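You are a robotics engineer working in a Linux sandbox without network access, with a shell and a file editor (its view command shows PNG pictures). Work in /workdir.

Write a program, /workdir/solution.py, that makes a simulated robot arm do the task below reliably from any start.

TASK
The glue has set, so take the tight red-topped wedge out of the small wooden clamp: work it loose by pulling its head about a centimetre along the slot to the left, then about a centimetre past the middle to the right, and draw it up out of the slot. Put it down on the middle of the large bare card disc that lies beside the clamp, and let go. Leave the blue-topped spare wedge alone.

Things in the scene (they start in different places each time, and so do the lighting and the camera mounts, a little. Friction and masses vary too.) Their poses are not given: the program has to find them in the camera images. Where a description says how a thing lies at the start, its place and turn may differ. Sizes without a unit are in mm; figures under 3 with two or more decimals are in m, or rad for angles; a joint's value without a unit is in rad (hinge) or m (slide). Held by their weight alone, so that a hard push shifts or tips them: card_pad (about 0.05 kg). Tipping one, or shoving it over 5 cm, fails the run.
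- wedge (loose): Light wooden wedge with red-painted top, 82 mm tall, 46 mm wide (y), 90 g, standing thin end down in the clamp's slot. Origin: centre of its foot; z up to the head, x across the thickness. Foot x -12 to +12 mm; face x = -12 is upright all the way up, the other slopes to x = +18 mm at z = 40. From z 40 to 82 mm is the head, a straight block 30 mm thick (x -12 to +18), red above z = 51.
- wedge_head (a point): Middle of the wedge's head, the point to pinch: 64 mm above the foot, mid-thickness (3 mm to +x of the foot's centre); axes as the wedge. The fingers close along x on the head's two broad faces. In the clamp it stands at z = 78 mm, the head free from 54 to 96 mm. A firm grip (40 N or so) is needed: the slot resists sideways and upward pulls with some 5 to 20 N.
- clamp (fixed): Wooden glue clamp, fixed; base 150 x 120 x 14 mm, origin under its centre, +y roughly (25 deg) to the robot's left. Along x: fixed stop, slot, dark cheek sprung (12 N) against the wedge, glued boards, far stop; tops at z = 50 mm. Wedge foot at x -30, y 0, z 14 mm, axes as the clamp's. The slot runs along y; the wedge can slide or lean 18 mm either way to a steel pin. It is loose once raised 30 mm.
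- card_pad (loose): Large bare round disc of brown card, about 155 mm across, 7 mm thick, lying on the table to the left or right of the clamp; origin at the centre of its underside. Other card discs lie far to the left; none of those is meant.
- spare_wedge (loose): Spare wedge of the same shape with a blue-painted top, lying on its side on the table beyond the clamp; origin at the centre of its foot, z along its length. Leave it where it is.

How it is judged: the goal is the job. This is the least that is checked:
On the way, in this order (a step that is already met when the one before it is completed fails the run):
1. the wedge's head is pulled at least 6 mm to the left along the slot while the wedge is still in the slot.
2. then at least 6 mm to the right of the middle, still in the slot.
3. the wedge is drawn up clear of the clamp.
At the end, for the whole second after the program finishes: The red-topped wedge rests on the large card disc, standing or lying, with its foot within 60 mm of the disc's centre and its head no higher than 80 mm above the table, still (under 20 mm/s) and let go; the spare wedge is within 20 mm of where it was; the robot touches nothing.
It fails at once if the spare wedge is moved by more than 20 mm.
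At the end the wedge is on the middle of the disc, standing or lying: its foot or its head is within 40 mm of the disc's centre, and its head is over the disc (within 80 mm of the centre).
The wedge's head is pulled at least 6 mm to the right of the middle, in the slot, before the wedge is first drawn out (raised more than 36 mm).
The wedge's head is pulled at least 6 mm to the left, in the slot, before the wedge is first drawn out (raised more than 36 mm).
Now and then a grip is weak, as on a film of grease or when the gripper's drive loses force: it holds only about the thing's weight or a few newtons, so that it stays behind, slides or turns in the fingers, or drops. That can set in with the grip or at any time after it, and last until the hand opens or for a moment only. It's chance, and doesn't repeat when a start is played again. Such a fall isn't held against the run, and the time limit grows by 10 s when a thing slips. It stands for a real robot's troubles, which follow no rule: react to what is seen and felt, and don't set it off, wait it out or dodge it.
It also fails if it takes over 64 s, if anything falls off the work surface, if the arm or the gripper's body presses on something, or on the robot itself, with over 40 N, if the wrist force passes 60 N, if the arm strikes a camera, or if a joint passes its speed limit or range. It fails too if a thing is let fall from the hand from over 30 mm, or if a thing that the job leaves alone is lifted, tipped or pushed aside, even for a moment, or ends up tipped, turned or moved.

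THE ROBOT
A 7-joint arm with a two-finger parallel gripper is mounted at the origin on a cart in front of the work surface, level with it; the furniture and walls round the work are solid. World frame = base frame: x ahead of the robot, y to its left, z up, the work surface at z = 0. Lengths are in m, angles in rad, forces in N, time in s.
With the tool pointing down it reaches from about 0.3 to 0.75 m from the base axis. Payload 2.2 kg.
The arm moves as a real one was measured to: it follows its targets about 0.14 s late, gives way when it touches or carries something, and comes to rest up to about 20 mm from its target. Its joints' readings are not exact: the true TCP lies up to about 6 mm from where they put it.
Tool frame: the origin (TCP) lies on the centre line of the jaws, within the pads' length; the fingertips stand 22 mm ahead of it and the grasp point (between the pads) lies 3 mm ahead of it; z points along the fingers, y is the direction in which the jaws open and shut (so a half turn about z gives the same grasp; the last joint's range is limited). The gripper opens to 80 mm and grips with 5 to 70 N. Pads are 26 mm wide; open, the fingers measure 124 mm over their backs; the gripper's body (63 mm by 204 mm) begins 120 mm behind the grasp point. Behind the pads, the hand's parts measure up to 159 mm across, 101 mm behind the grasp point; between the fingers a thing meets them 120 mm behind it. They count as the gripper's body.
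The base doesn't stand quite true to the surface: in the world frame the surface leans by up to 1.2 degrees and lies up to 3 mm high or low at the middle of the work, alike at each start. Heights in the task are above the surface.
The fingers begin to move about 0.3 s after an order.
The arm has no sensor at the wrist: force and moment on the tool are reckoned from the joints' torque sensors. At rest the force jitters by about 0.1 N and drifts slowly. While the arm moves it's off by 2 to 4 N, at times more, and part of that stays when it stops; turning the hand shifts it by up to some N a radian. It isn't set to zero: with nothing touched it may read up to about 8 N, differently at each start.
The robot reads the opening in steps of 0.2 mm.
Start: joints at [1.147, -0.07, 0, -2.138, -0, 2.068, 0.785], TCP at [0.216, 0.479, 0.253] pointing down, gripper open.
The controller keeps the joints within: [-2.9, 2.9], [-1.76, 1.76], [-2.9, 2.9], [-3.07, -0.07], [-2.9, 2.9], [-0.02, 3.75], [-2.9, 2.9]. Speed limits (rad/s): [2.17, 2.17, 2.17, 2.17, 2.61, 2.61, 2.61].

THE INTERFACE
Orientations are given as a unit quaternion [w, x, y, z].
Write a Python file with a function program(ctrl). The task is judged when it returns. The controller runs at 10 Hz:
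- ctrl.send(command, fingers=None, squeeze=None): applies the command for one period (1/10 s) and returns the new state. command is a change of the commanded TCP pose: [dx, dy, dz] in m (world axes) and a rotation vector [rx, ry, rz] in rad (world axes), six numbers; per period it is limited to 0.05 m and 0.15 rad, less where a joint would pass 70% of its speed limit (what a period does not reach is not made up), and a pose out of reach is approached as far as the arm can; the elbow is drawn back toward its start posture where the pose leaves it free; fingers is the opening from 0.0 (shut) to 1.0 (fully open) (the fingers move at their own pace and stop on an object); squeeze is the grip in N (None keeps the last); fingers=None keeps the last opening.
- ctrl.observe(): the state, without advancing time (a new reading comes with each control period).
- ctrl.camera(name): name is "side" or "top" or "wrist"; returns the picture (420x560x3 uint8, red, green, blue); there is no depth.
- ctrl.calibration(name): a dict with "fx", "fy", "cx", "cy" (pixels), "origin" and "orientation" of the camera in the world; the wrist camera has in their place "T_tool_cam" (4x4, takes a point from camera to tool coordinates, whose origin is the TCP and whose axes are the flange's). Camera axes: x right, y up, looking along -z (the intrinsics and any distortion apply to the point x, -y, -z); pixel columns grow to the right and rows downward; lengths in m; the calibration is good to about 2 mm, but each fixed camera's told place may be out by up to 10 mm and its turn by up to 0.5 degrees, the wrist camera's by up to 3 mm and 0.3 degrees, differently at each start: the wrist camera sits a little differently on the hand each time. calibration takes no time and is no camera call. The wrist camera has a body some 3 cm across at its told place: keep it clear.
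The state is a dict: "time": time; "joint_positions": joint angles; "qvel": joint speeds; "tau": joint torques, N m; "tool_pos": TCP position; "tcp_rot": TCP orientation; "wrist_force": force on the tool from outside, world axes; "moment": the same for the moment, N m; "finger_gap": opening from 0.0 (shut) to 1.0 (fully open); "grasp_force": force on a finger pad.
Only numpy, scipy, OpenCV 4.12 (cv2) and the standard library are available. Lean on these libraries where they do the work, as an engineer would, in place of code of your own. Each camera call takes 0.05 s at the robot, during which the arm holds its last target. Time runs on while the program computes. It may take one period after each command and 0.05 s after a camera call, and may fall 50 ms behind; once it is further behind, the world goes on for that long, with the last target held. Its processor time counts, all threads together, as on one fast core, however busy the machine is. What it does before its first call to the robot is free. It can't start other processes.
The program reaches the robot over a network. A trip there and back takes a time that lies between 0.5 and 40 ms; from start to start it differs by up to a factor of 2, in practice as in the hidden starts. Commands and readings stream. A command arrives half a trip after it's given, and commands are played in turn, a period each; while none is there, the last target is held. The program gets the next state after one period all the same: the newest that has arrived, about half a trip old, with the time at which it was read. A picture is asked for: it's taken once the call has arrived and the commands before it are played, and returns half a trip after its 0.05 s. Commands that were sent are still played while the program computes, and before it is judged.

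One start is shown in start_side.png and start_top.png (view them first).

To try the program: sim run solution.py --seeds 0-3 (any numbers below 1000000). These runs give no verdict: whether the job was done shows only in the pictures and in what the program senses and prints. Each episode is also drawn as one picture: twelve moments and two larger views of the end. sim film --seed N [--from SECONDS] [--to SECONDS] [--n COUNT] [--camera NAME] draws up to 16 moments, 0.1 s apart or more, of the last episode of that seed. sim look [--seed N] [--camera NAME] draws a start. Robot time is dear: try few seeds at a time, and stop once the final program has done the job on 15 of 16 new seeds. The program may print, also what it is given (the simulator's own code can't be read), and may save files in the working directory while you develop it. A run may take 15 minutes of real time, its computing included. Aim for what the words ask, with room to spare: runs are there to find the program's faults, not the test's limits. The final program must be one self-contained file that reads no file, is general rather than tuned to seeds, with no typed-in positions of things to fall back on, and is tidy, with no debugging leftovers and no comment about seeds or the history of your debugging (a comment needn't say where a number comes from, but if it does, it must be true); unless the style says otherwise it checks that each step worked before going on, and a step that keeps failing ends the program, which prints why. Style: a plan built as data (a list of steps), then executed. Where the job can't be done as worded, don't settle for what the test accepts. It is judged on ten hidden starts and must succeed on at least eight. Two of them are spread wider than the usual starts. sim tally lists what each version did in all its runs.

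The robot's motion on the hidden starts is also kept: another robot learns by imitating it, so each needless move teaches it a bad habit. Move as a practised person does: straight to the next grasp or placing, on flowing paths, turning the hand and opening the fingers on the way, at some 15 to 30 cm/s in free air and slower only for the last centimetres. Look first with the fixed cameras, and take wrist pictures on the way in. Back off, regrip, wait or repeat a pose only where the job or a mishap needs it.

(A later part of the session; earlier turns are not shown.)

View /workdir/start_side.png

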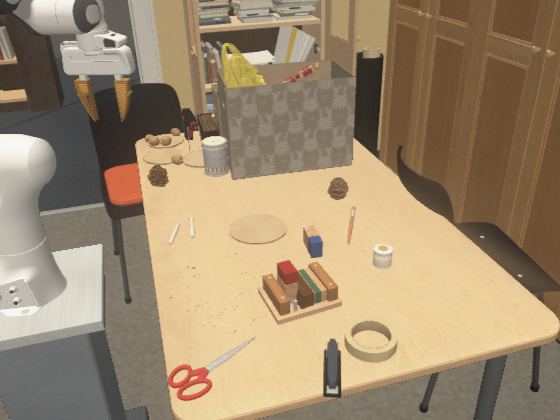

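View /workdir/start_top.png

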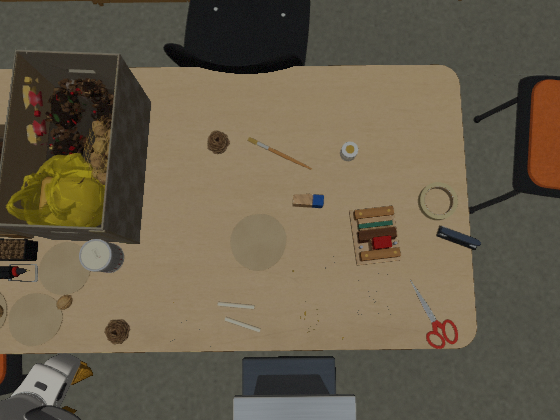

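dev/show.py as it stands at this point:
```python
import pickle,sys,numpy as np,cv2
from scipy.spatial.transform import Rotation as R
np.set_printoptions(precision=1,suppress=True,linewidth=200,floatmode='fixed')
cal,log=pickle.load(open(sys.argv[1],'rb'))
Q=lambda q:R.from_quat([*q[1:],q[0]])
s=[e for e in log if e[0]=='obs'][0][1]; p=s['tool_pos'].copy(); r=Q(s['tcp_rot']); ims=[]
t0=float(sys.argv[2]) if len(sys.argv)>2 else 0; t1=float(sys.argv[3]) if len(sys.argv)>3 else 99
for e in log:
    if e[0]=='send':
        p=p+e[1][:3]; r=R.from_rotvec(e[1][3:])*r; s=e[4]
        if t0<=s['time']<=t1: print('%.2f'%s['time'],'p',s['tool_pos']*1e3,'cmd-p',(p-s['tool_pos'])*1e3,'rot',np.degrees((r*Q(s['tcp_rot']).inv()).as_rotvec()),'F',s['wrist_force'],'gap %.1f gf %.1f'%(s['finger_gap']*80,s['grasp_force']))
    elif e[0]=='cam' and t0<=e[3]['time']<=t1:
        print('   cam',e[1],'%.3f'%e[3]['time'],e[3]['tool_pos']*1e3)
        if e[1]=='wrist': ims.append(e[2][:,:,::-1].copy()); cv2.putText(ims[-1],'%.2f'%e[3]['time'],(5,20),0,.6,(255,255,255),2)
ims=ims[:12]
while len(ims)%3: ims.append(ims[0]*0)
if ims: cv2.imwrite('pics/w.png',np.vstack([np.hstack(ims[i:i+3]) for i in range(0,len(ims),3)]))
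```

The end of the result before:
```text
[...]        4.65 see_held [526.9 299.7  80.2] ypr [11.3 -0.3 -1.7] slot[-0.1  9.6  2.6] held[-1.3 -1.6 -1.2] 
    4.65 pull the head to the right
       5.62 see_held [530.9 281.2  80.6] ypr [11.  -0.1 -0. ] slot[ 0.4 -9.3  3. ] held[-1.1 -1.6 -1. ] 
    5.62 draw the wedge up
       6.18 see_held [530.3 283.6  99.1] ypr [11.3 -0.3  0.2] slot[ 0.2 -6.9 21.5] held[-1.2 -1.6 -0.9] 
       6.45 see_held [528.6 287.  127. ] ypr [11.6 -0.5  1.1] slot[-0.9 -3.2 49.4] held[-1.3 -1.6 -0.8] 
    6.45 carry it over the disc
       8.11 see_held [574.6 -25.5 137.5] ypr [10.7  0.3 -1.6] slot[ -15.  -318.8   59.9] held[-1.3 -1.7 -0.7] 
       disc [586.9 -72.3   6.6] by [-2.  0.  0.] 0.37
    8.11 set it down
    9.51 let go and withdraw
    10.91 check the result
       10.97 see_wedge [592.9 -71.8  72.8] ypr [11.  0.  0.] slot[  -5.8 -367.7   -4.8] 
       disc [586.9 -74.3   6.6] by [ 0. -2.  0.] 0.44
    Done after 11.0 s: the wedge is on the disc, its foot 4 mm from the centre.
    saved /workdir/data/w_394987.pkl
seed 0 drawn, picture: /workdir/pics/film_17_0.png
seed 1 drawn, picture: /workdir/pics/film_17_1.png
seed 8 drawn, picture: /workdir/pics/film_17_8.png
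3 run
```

View /workdir/pics/film_17_1.png

```bash
cd /workdir; python3 dev/show.py data/w_417574.pkl 2.5
```

View /workdir/pics/w.png

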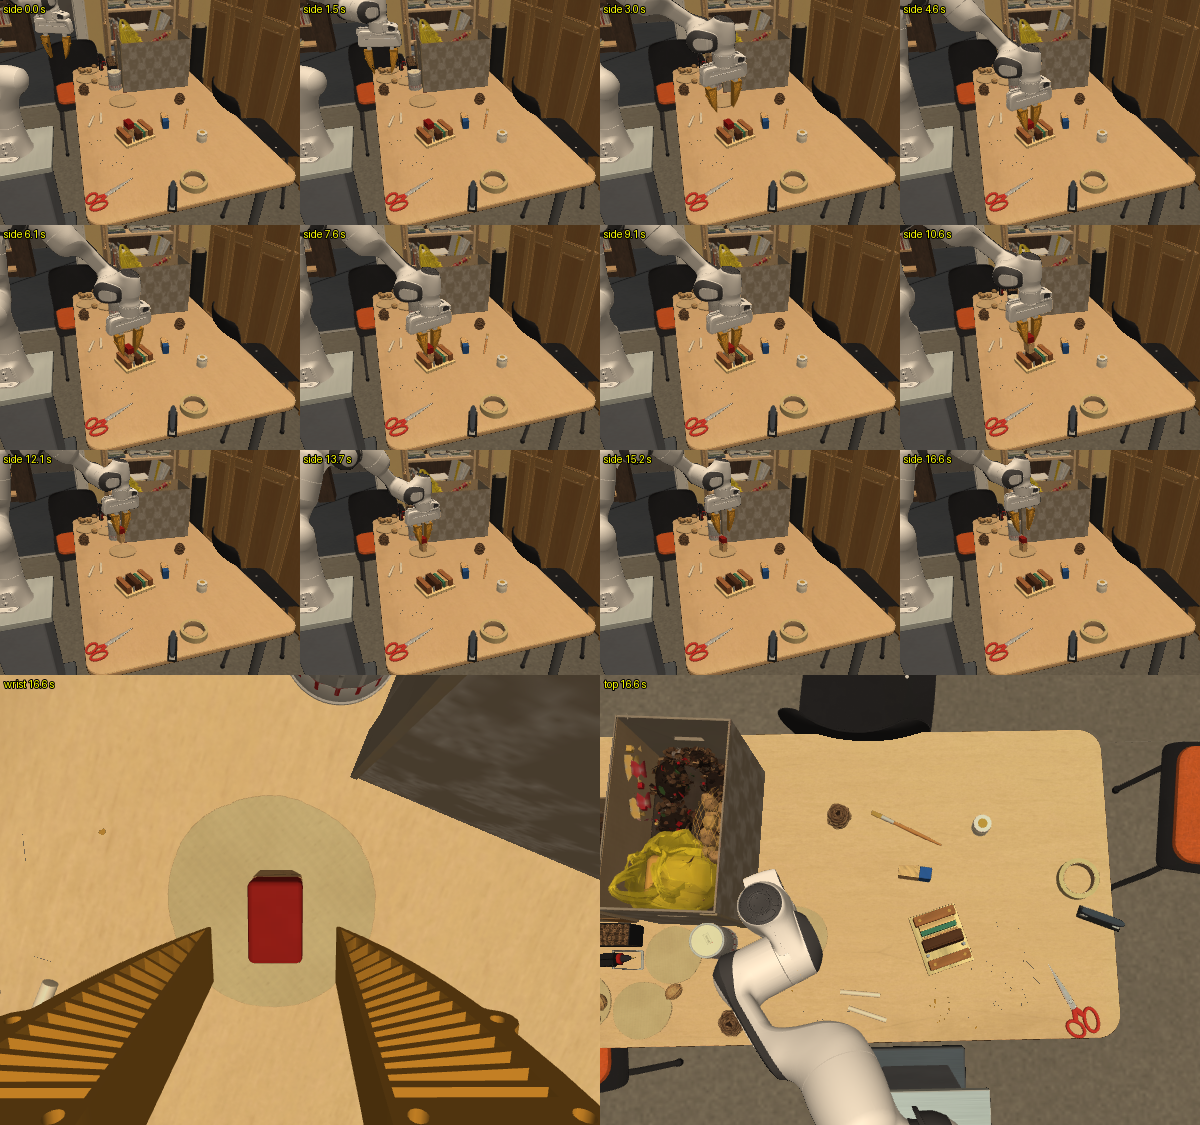

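```text
2.59 p [444.6   3.7 226.5] cmd-p [ 28.0 -32.1 -13.2] rot [-0.7  0.3  2.8] F [ 1.7  1.1 -1.5] gap 80.0 gf 0.0
2.69 p [455.4 -16.2 221.1] cmd-p [ 24.2 -23.9 -20.0] rot [-0.9  0.5  2.2] F [ 2.3 -0.0 -0.1] gap 80.0 gf 0.0
2.79 p [464.7 -31.3 212.0] cmd-p [ 18.6 -13.8 -25.0] rot [-1.0  0.6  1.4] F [ 1.8  0.7 -0.7] gap 80.0 gf 0.0
2.89 p [471.5 -40.3 199.0] cmd-p [ 13.3  -5.6 -26.5] rot [-0.9  0.5  0.8] F [ 1.1 -0.4  0.2] gap 80.0 gf 0.0
2.99 p [475.8 -44.5 183.5] cmd-p [ 10.0  -1.6 -25.4] rot [-0.6  0.3  0.5] F [ 2.0 -0.8 -0.8] gap 80.0 gf 0.0
3.09 p [479.0 -45.2 168.7] cmd-p [  7.4  -0.9 -24.8] rot [-0.2  0.0  0.3] F [ 1.2  0.7 -1.8] gap 80.0 gf 0.0
   cam wrist 3.158 [481.0 -44.9 159.4]
3.26 p [482.6 -45.3 147.5] cmd-p [  4.2  -1.5 -17.9] rot [ 0.5 -0.5  0.1] F [ 3.0  0.3 -1.5] gap 80.0 gf 0.0
3.36 p [484.3 -45.3 137.5] cmd-p [  3.6  -4.7 -22.5] rot [ 0.6 -0.5 -0.0] F [ 1.3  1.3 -0.4] gap 80.0 gf 0.0
3.46 p [485.6 -46.6 126.5] cmd-p [  3.8  -8.8 -25.4] rot [ 0.4 -0.4 -0.1] F [2.0 0.3 0.9] gap 80.0 gf 0.0
   cam wrist 3.533 [486.2 -49.2 117.3]
3.63 p [486.0 -54.5 106.4] cmd-p [  4.9  -6.1 -16.8] rot [ 0.5 -0.6 -0.1] F [ 2.5 -0.1 -1.8] gap 80.0 gf 0.0
3.73 p [486.5 -58.3  97.2] cmd-p [  5.2  -5.2 -14.8] rot [ 0.6 -0.7  0.1] F [ 2.5  1.0 -1.9] gap 80.0 gf 0.0
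3.83 p [486.7 -61.7  88.9] cmd-p [ 5.0 -1.5 -7.9] rot [ 0.7 -0.7  0.3] F [ 1.7  1.1 -2.4] gap 80.0 gf 0.0
3.93 p [486.4 -64.0  82.9] cmd-p [ 5.6  1.4 -1.5] rot [ 0.9 -0.9  0.4] F [ 2.8  0.7 -0.1] gap 75.4 gf 0.0
4.03 p [486.3 -64.4  80.4] cmd-p [6.3 2.1 1.5] rot [ 1.0 -1.1  0.2] F [ 1.3  0.6 -1.0] gap 66.0 gf 0.0
4.13 p [486.8 -63.8  79.9] cmd-p [6.4 2.0 2.7] rot [ 1.1 -1.2  0.1] F [ 1.9  0.5 -1.4] gap 57.8 gf 0.0
4.23 p [487.4 -63.3  79.5] cmd-p [6.3 1.9 4.1] rot [ 1.1 -1.2  0.1] F [ 1.7  0.1 -1.5] gap 56.3 gf 0.0
4.33 p [488.0 -62.9  79.4] cmd-p [5.9 1.7 5.4] rot [ 1.1 -1.2  0.2] F [ 1.0  0.7 -1.4] gap 51.3 gf 0.0
4.43 p [488.8 -62.6  79.6] cmd-p [5.2 1.6 6.4] rot [ 1.0 -1.2  0.2] F [ 0.6  0.3 -2.1] gap 42.1 gf 0.0
4.53 p [489.8 -62.4  79.9] cmd-p [4.1 1.4 7.3] rot [ 0.9 -1.1  0.3] F [ 6.4  3.2 -6.2] gap 32.2 gf 3.9
4.63 p [491.4 -62.0  80.2] cmd-p [2.5 1.0 6.9] rot [ 0.8 -0.9  0.3] F [-0.1  1.7  0.8] gap 27.8 gf 55.0
   cam wrist 4.700 [491.4 -62.1  80.2]
4.80 p [491.3 -62.0  80.2] cmd-p [0.8 6.0 7.0] rot [ 0.6 -0.9  0.4] F [ 0.3 -0.6  0.5] gap 29.0 gf 18.9
4.90 p [491.3 -61.4  79.9] cmd-p [-0.7 10.3  7.2] rot [ 0.6 -0.9  0.4] F [-1.4 -2.4  0.3] gap 29.2 gf 14.6
5.00 p [490.7 -59.5  79.2] cmd-p [-1.4 12.4  8.0] rot [ 0.4 -1.0  0.2] F [-1.5 -3.9 -0.3] gap 29.2 gf 14.6
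5.10 p [489.6 -56.1  78.1] cmd-p [-0.9 10.6  9.0] rot [ 0.3 -1.1 -0.1] F [-0.2 -2.0  0.1] gap 29.2 gf 14.9
5.20 p [488.7 -53.0  77.5] cmd-p [0.7 5.7 9.7] rot [ 0.2 -1.2 -0.4] F [-0.6 -1.6  1.0] gap 29.2 gf 14.9
   cam wrist 5.275 [488.3 -52.0  77.4]
5.38 p [488.3 -52.0  77.5] cmd-p [2.4 0.5 9.7] rot [-0.0 -1.2 -0.4] F [ 0.1 -0.1  0.3] gap 29.2 gf 14.6
5.47 p [488.3 -52.1  77.5] cmd-p [2.4 0.5 9.6] rot [-0.1 -1.2 -0.4] F [0.0 0.3 0.2] gap 29.2 gf 14.6
5.58 p [488.3 -52.1  77.5] cmd-p [2.4 0.6 9.6] rot [-0.2 -1.2 -0.3] F [ 0.1 -0.0  0.5] gap 29.2 gf 14.6
5.67 p [489.3 -51.9  78.0] cmd-p [1.4 0.4 9.1] rot [-0.2 -1.0 -0.3] F [2.5 1.2 0.6] gap 34.0 gf 0.5
5.78 p [490.6 -50.8  79.2] cmd-p [ 0.1 -0.7  8.0] rot [-0.3 -0.8 -0.4] F [ 1.7  0.0 -0.1] gap 43.2 gf 0.0
   cam wrist 5.842 [490.9 -50.3  79.5]
5.94 p [490.9 -50.1  79.6] cmd-p [5.1 0.4 3.3] rot [ 0.8 -1.0  0.1] F [ 1.2 -0.2 -0.6] gap 55.2 gf 0.0
6.04 p [491.1 -50.1  79.5] cmd-p [ 4.6 -1.2  4.0] rot [ 0.5 -0.9 -0.0] F [ 1.4 -0.4 -0.6] gap 55.9 gf 0.0
6.14 p [491.2 -50.7  79.5] cmd-p [ 3.9 -3.4  5.3] rot [ 0.1 -0.8 -0.1] F [ 0.8  0.1 -1.0] gap 56.1 gf 0.0
6.24 p [491.5 -52.1  79.8] cmd-p [ 2.8 -5.2  6.7] rot [-0.3 -0.6 -0.2] F [ 0.6  0.5 -0.7] gap 56.1 gf 0.0
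6.34 p [492.0 -54.1  80.2] cmd-p [ 1.5 -6.2  7.9] rot [-0.8 -0.4 -0.2] F [ 0.1  0.9 -1.6] gap 56.1 gf 0.0
6.44 p [492.5 -56.5  80.6] cmd-p [ 0.0 -5.7  8.7] rot [-1.1 -0.2 -0.2] F [ 1.1  1.4 -1.2] gap 56.1 gf 0.0
6.54 p [492.6 -59.2  81.0] cmd-p [-1.2 -3.9  9.3] rot [-1.2 -0.0 -0.4] F [ 2.6  1.1 -1.5] gap 56.1 gf 0.0
6.64 p [492.5 -61.2  81.1] cmd-p [-2.2 -2.5 10.3] rot [-1.2  0.1 -0.6] F [ 3.2  1.3 -1.0] gap 56.1 gf 0.0
6.74 p [492.3 -62.1  81.5] cmd-p [-3.3 -1.8 11.1] rot [-1.0  0.2 -0.7] F [ 2.6  1.0 -0.9] gap 56.1 gf 0.0
6.84 p [492.6 -62.4  82.4] cmd-p [-4.7 -1.6 11.4] rot [-0.9  0.3 -0.7] F [ 2.5  1.7 -1.6] gap 51.3 gf 0.0
6.94 p [492.9 -62.3  83.5] cmd-p [-6.3 -1.6 11.1] rot [-0.7  0.5 -0.7] F [ 3.5  1.6 -1.3] gap 41.9 gf 0.0
7.04 p [492.8 -62.1  84.7] cmd-p [-6.1 -1.8 10.0] rot [-0.6  0.4 -0.6] F [ 2.6 -0.5 -1.4] gap 32.2 gf 2.3
7.14 p [491.4 -62.5  84.8] cmd-p [-4.7 -1.4  9.9] rot [-0.6  0.1 -0.6] F [ 3.8 -0.7 -2.3] gap 27.6 gf 55.1
   cam wrist 7.217 [491.4 -62.5  84.8]
7.32 p [491.4 -62.5  84.8] cmd-p [-6.3  3.4  9.9] rot [-0.6  0.2 -0.5] F [ 3.6 -1.7 -2.3] gap 27.6 gf 55.1
7.42 p [491.4 -62.2  84.9] cmd-p [-7.9  7.9  9.7] rot [-0.5  0.1 -0.5] F [ 1.1 -3.4 -1.9] gap 27.6 gf 55.0
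7.52 p [491.2 -61.5  85.1] cmd-p [-9.2 11.7  9.6] rot [-0.4  0.1 -0.5] F [ 0.8 -4.3 -1.1] gap 27.6 gf 55.0
7.62 p [490.8 -60.0  85.5] cmd-p [-9.9 13.9  9.2] rot [-0.2  0.0 -0.5] F [ 1.3 -4.6 -1.9] gap 27.6 gf 55.0
7.72 p [490.0 -57.5  86.0] cmd-p [-9.8 13.4  8.6] rot [-0.2  0.0 -0.5] F [ 2.3 -5.1 -0.5] gap 27.6 gf 55.0
7.82 p [489.1 -54.8  86.6] cmd-p [-8.8 10.3  8.0] rot [-0.2 -0.0 -0.5] F [ 2.4 -5.2 -0.2] gap 27.6 gf 55.0
7.92 p [488.5 -53.1  87.1] cmd-p [-7.5  6.6  7.5] rot [-0.3 -0.0 -0.5] F [ 2.4 -5.1 -1.7] gap 27.6 gf 55.0
   cam wrist 7.983 [488.4 -52.9  87.2]
8.08 p [488.4 -53.2  87.2] cmd-p [-2.6 -8.0  7.4] rot [-0.3  0.0 -0.5] F [ 4.3 -1.1 -0.8] gap 27.6 gf 55.0
8.18 p [488.5 -53.9  87.4] cmd-p [ -0.9 -13.0   7.3] rot [-0.3  0.0 -0.4] F [ 4.8  3.1 -1.6] gap 27.6 gf 55.0
8.28 p [488.9 -54.9  87.6] cmd-p [  0.7 -17.8   7.0] rot [-0.3  0.1 -0.2] F [ 2.7  4.6 -1.0] gap 27.6 gf 55.1
8.38 p [489.6 -57.1  88.4] cmd-p [  1.8 -21.2   6.3] rot [-0.4  0.2 -0.2] F [ 3.1  5.7 -1.4] gap 27.6 gf 55.1
8.48 p [490.7 -60.9  89.8] cmd-p [  2.5 -22.8   4.8] rot [-0.4  0.3 -0.1] F [ 3.7  6.6 -2.1] gap 27.6 gf 55.1
8.58 p [492.0 -65.2  91.6] cmd-p [  1.7 -20.2   3.0] rot [-0.4  0.4 -0.1] F [ 3.6  6.4 -2.9] gap 27.6 gf 55.1
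8.68 p [493.0 -68.6  92.9] cmd-p [  0.4 -15.7   1.7] rot [-0.4  0.5 -0.1] F [ 3.6  6.0 -2.4] gap 27.6 gf 55.1
8.78 p [493.3 -69.6  93.3] cmd-p [ -0.5 -13.1   1.3] rot [-0.5  0.5 -0.1] F [ 3.3  6.3 -2.4] gap 27.6 gf 55.1
8.88 p [493.3 -69.6  93.3] cmd-p [ -0.3 -13.6   1.4] rot [-0.5  0.5 -0.1] F [ 2.9  5.3 -1.1] gap 27.6 gf 55.1
8.98 p [493.3 -69.6  93.3] cmd-p [  0.2 -15.2   1.3] rot [-0.5  0.5 -0.0] F [ 2.8  6.0 -1.5] gap 27.6 gf 55.1
9.08 p [493.4 -69.7  93.3] cmd-p [  0.7 -16.6   1.3] rot [-0.6  0.5 -0.0] F [ 3.2  6.3 -2.1] gap 27.6 gf 55.1
9.18 p [493.4 -69.9  93.4] cmd-p [  1.1 -17.8   1.3] rot [-0.6  0.5 -0.0] F [ 3.4  6.3 -1.7] gap 27.6 gf 55.1
9.28 p [493.6 -70.5  93.5] cmd-p [  1.2 -18.3   1.1] rot [-0.6  0.5 -0.0] F [ 2.9  7.3 -1.8] gap 27.6 gf 55.1
9.38 p [493.9 -71.2  93.7] cmd-p [  1.1 -18.0   1.0] rot [-0.7  0.5 -0.0] F [ 2.5  7.1 -1.5] gap 27.6 gf 55.1
9.48 p [494.1 -71.8  93.8] cmd-p [  0.9 -17.4   0.8] rot [-0.7  0.4 -0.0] F [ 3.1  6.7 -1.4] gap 27.6 gf 55.1
   cam wrist 9.558 [494.1 -72.0  93.8]
9.66 p [494.1 -71.8  93.9] cmd-p [-4.0 -2.6 10.8] rot [-0.7  0.4 -0.0] F [ 2.5  3.2 -0.9] gap 27.6 gf 55.1
9.76 p [494.1 -71.5  94.0] cmd-p [-4.0 -3.0 20.6] rot [-0.7  0.4 -0.2] F [ 3.1  1.1 -4.3] gap 27.6 gf 55.1
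9.86 p [494.1 -71.3  95.5] cmd-p [-4.0 -3.2 29.2] rot [-0.7  0.2 -0.4] F [ 2.4  0.3 -6.7] gap 27.6 gf 55.1
9.96 p [494.2 -71.2 100.5] cmd-p [-4.0 -3.3 34.1] rot [-0.8  0.0 -0.5] F [ 2.2 -0.8 -7.7] gap 27.6 gf 55.1
   cam wrist 10.025 [494.2 -71.2 106.1]
10.12 p [494.3 -71.5 115.6] cmd-p [-4.2 -3.0 29.1] rot [-0.9 -0.0 -0.5] F [ 2.2 -0.1 -2.0] gap 27.6 gf 55.1
10.22 p [494.6 -71.7 126.2] cmd-p [-4.5 -2.8 21.2] rot [-1.0  0.1 -0.5] F [ 2.2 -0.5 -3.8] gap 27.6 gf 55.1
   cam wrist 10.300 [494.8 -71.6 133.2]
10.40 p [494.5 -71.5 138.9] cmd-p [-5.1 -2.5 15.0] rot [-1.1  0.5 -0.6] F [ 2.6 -0.2 -2.0] gap 27.6 gf 55.1
10.50 p [493.5 -70.9 142.1] cmd-p [-4.1  2.0 12.5] rot [-1.1  0.5 -0.6] F [ 3.3  0.8 -1.4] gap 27.6 gf 55.1
10.60 p [493.0 -68.2 143.9] cmd-p [-2.6 11.7 10.6] rot [-1.1  0.5 -0.5] F [ 3.4 -0.3 -3.0] gap 27.6 gf 55.1
10.70 p [493.7 -60.9 144.7] cmd-p [-1.4 24.1  9.8] rot [-1.2  0.4 -0.4] F [ 2.1 -1.5 -2.5] gap 27.6 gf 55.1
10.80 p [495.3 -47.1 144.7] cmd-p [-0.4 34.6  9.7] rot [-1.2  0.2 -0.2] F [ 2.8 -2.2 -1.7] gap 27.6 gf 55.1
10.90 p [496.8 -26.1 144.7] cmd-p [ 0.5 38.8  9.6] rot [-1.1  0.0 -0.2] F [ 2.5 -1.6 -2.1] gap 27.6 gf 55.1
11.00 p [497.8  -0.1 144.9] cmd-p [ 2.1 38.0  9.2] rot [-1.1 -0.2 -0.3] F [ 3.0 -1.2 -2.9] gap 27.6 gf 55.1
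11.10 p [498.2  27.2 145.9] cmd-p [ 4.2 35.9  8.1] rot [-1.0 -0.4 -0.5] F [ 1.7 -0.1 -3.6] gap 27.6 gf 55.1
11.20 p [498.5  53.6 147.9] cmd-p [ 6.7 34.5  6.0] rot [-0.9 -0.4 -0.5] F [ 1.5 -1.3 -2.2] gap 27.6 gf 55.1
11.30 p [498.7  78.4 150.5] cmd-p [ 9.3 34.7  3.1] rot [-0.8 -0.3 -0.5] F [ 2.9 -0.5 -2.7] gap 27.6 gf 55.1
11.40 p [499.3 102.5 152.9] cmd-p [11.6 35.6  0.4] rot [-0.9 -0.2 -0.5] F [ 1.8 -1.1 -1.3] gap 27.6 gf 55.1
11.50 p [500.6 126.6 154.1] cmd-p [13.2 36.6 -1.3] rot [-0.9 -0.2 -0.5] F [ 2.4 -0.6 -1.6] gap 27.6 gf 55.1
11.60 p [502.7 150.5 154.2] cmd-p [14.2 37.8 -1.9] rot [-0.9 -0.2 -0.4] F [ 1.4 -0.2 -2.8] gap 27.6 gf 55.1
11.70 p [505.3 174.7 153.6] cmd-p [14.5 38.8 -1.7] rot [-0.9 -0.2 -0.4] F [ 1.4 -0.5 -2.7] gap 27.6 gf 55.1
11.80 p [508.5 199.1 152.6] cmd-p [14.3 39.6 -1.3] rot [-0.9 -0.1 -0.4] F [ 1.2 -1.3 -2.5] gap 27.6 gf 55.1
11.90 p [512.1 223.9 151.6] cmd-p [13.7 39.2 -0.8] rot [-0.9  0.0 -0.4] F [ 2.2 -0.5 -1.9] gap 27.6 gf 55.1
12.00 p [515.9 248.5 150.7] cmd-p [12.6 34.6 -0.4] rot [-1.0  0.2 -0.4] F [ 2.7 -1.0 -2.6] gap 27.6 gf 55.1
   cam wrist 12.067 [518.1 263.8 149.9]
12.17 p [520.4 281.1 148.2] cmd-p [10.2 15.0 -1.9] rot [-1.2  0.2 -0.6] F [ 2.6  0.9 -3.1] gap 27.6 gf 55.1
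12.27 p [522.8 291.6 145.5] cmd-p [ 9.6 11.2 -7.2] rot [-1.2  0.2 -0.6] F [ 2.0  0.2 -1.1] gap 27.6 gf 55.1
12.37 p [524.4 298.5 140.6] cmd-p [  9.1   6.2 -14.3] rot [-1.2 -0.0 -0.6] F [ 1.7 -0.2 -1.3] gap 27.6 gf 55.1
12.47 p [524.3 302.1 132.3] cmd-p [ 10.0   4.1 -21.0] rot [-1.1 -0.6 -0.6] F [2.3 0.9 0.7] gap 27.6 gf 55.1
12.57 p [525.0 303.7 120.3] cmd-p [ 10.5   4.2 -19.7] rot [-1.0 -0.9 -0.6] F [ 2.1  1.2 -0.2] gap 27.6 gf 55.1
12.67 p [526.1 304.4 106.8] cmd-p [ 10.9   5.0 -11.5] rot [-0.9 -1.2 -0.6] F [ 1.9  1.0 -0.3] gap 27.6 gf 55.1
12.77 p [527.4 305.3  95.7] cmd-p [10.9  5.4 -2.9] rot [-0.9 -1.5 -0.6] F [ 0.7  0.1 -2.1] gap 27.6 gf 55.1
12.87 p [529.1 306.8  89.2] cmd-p [10.3  5.1  1.1] rot [-0.8 -1.7 -0.6] F [ 2.4  0.6 -2.4] gap 27.6 gf 55.1
12.97 p [530.9 308.6  86.5] cmd-p [9.2 4.2 1.3] rot [-0.8 -1.7 -0.6] F [ 2.6  0.2 -2.1] gap 27.6 gf 55.1
13.07 p [532.1 310.0  85.6] cmd-p [ 8.1  3.2 -0.3] rot [-0.9 -1.6 -0.6] F [ 2.3 -0.6 -1.2] gap 27.6 gf 55.1
13.17 p [533.0 311.1  84.9] cmd-p [ 7.0  2.2 -2.1] rot [-0.9 -1.4 -0.6] F [ 1.6 -0.7 -1.2] gap 27.6 gf 55.1
13.27 p [533.7 311.7  83.7] cmd-p [ 5.8  1.3 -3.4] rot [-0.8 -1.2 -0.6] F [ 2.1  0.2 -1.0] gap 27.6 gf 55.1
13.37 p [534.1 311.8  81.6] cmd-p [ 4.7  0.8 -3.8] rot [-0.8 -1.1 -0.6] F [ 2.8 -0.1 -0.5] gap 27.6 gf 55.1
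13.47 p [534.4 311.5  79.1] cmd-p [ 3.6  0.6 -3.8] rot [-0.7 -1.0 -0.6] F [ 2.9  0.7 -0.2] gap 27.6 gf 55.1
13.57 p [534.6 311.1  76.4] cmd-p [ 2.6  0.6 -3.6] rot [-0.6 -1.0 -0.6] F [ 2.9  0.3 -1.0] gap 27.6 gf 55.1
13.67 p [534.7 310.8  73.7] cmd-p [ 1.6  0.7 -3.4] rot [-0.5 -0.9 -0.5] F [ 3.1  0.5 -1.2] gap 27.6 gf 55.1
13.77 p [535.3 310.7  72.6] cmd-p [-0.0  0.5 -4.8] rot [-0.4 -0.8 -0.5] F [2.1 0.6 1.6] gap 27.6 gf 55.1
13.87 p [535.5 310.8  72.5] cmd-p [-1.3  0.3 -7.3] rot [-0.3 -0.6 -0.4] F [2.2 0.9 1.8] gap 27.6 gf 55.1
13.97 p [535.6 310.9  72.5] cmd-p [-1.4  0.2 -3.2] rot [-0.3 -0.6 -0.5] F [1.4 0.6 2.7] gap 27.6 gf 55.1
14.07 p [535.6 310.9  72.5] cmd-p [-1.4  0.2 -3.2] rot [-0.3 -0.6 -0.5] F [1.3 0.4 4.3] gap 27.6 gf 55.1
14.17 p [535.7 311.0  72.5] cmd-p [-1.5  0.1 -3.2] rot [-0.2 -0.5 -0.5] F [1.6 0.5 4.7] gap 27.6 gf 55.1
14.27 p [535.7 310.8  72.2] cmd-p [-1.6  0.2 -3.0] rot [-0.2 -0.5 -0.5] F [ 2.5  1.2 -1.5] gap 32.4 gf 0.0
14.37 p [535.0 309.9  71.1] cmd-p [-0.8  1.2 -1.9] rot [-0.0 -0.6 -0.5] F [ 1.3  1.0 -1.5] gap 41.6 gf 0.0
14.47 p [534.7 309.3  70.6] cmd-p [3.1 1.5 9.6] rot [-0.5 -1.0 -0.5] F [ 1.5  1.0 -1.8] gap 51.3 gf 0.0
14.57 p [535.6 309.3  71.1] cmd-p [ 2.3  1.7 13.6] rot [-0.4 -0.9 -0.5] F [ 1.3  0.8 -2.2] gap 55.4 gf 0.0
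14.67 p [537.6 310.2  73.5] cmd-p [ 0.2  0.9 21.2] rot [-0.4 -0.5 -0.6] F [ 1.6  0.7 -2.2] gap 55.9 gf 0.0
14.77 p [539.9 311.4  78.9] cmd-p [-2.4 -0.3 30.2] rot [-0.5 -0.1 -0.6] F [ 1.3  0.0 -2.9] gap 56.1 gf 0.0
14.87 p [541.1 311.8  89.1] cmd-p [-4.0 -0.9 36.2] rot [-0.5  0.0 -0.7] F [ 1.6  1.1 -3.3] gap 56.1 gf 0.0
14.97 p [541.9 311.6 103.9] cmd-p [-5.4 -0.9 36.0] rot [-0.4  0.2 -0.8] F [ 2.4 -0.8 -1.6] gap 56.1 gf 0.0
15.07 p [542.2 311.1 121.0] cmd-p [-6.7 -0.6 29.2] rot [-0.2  0.4 -1.0] F [ 2.5 -0.2 -1.5] gap 56.1 gf 0.0
15.17 p [541.6 310.2 136.5] cmd-p [-8.0 -0.0 18.3] rot [-0.1  0.7 -1.1] F [ 2.2  0.0 -1.1] gap 56.1 gf 0.0
15.27 p [540.1 309.1 146.8] cmd-p [-8.5  1.0  8.1] rot [ 0.1  1.0 -1.3] F [ 1.9  1.4 -2.0] gap 56.1 gf 0.0
   cam wrist 15.342 [538.9 308.5 150.5]
```

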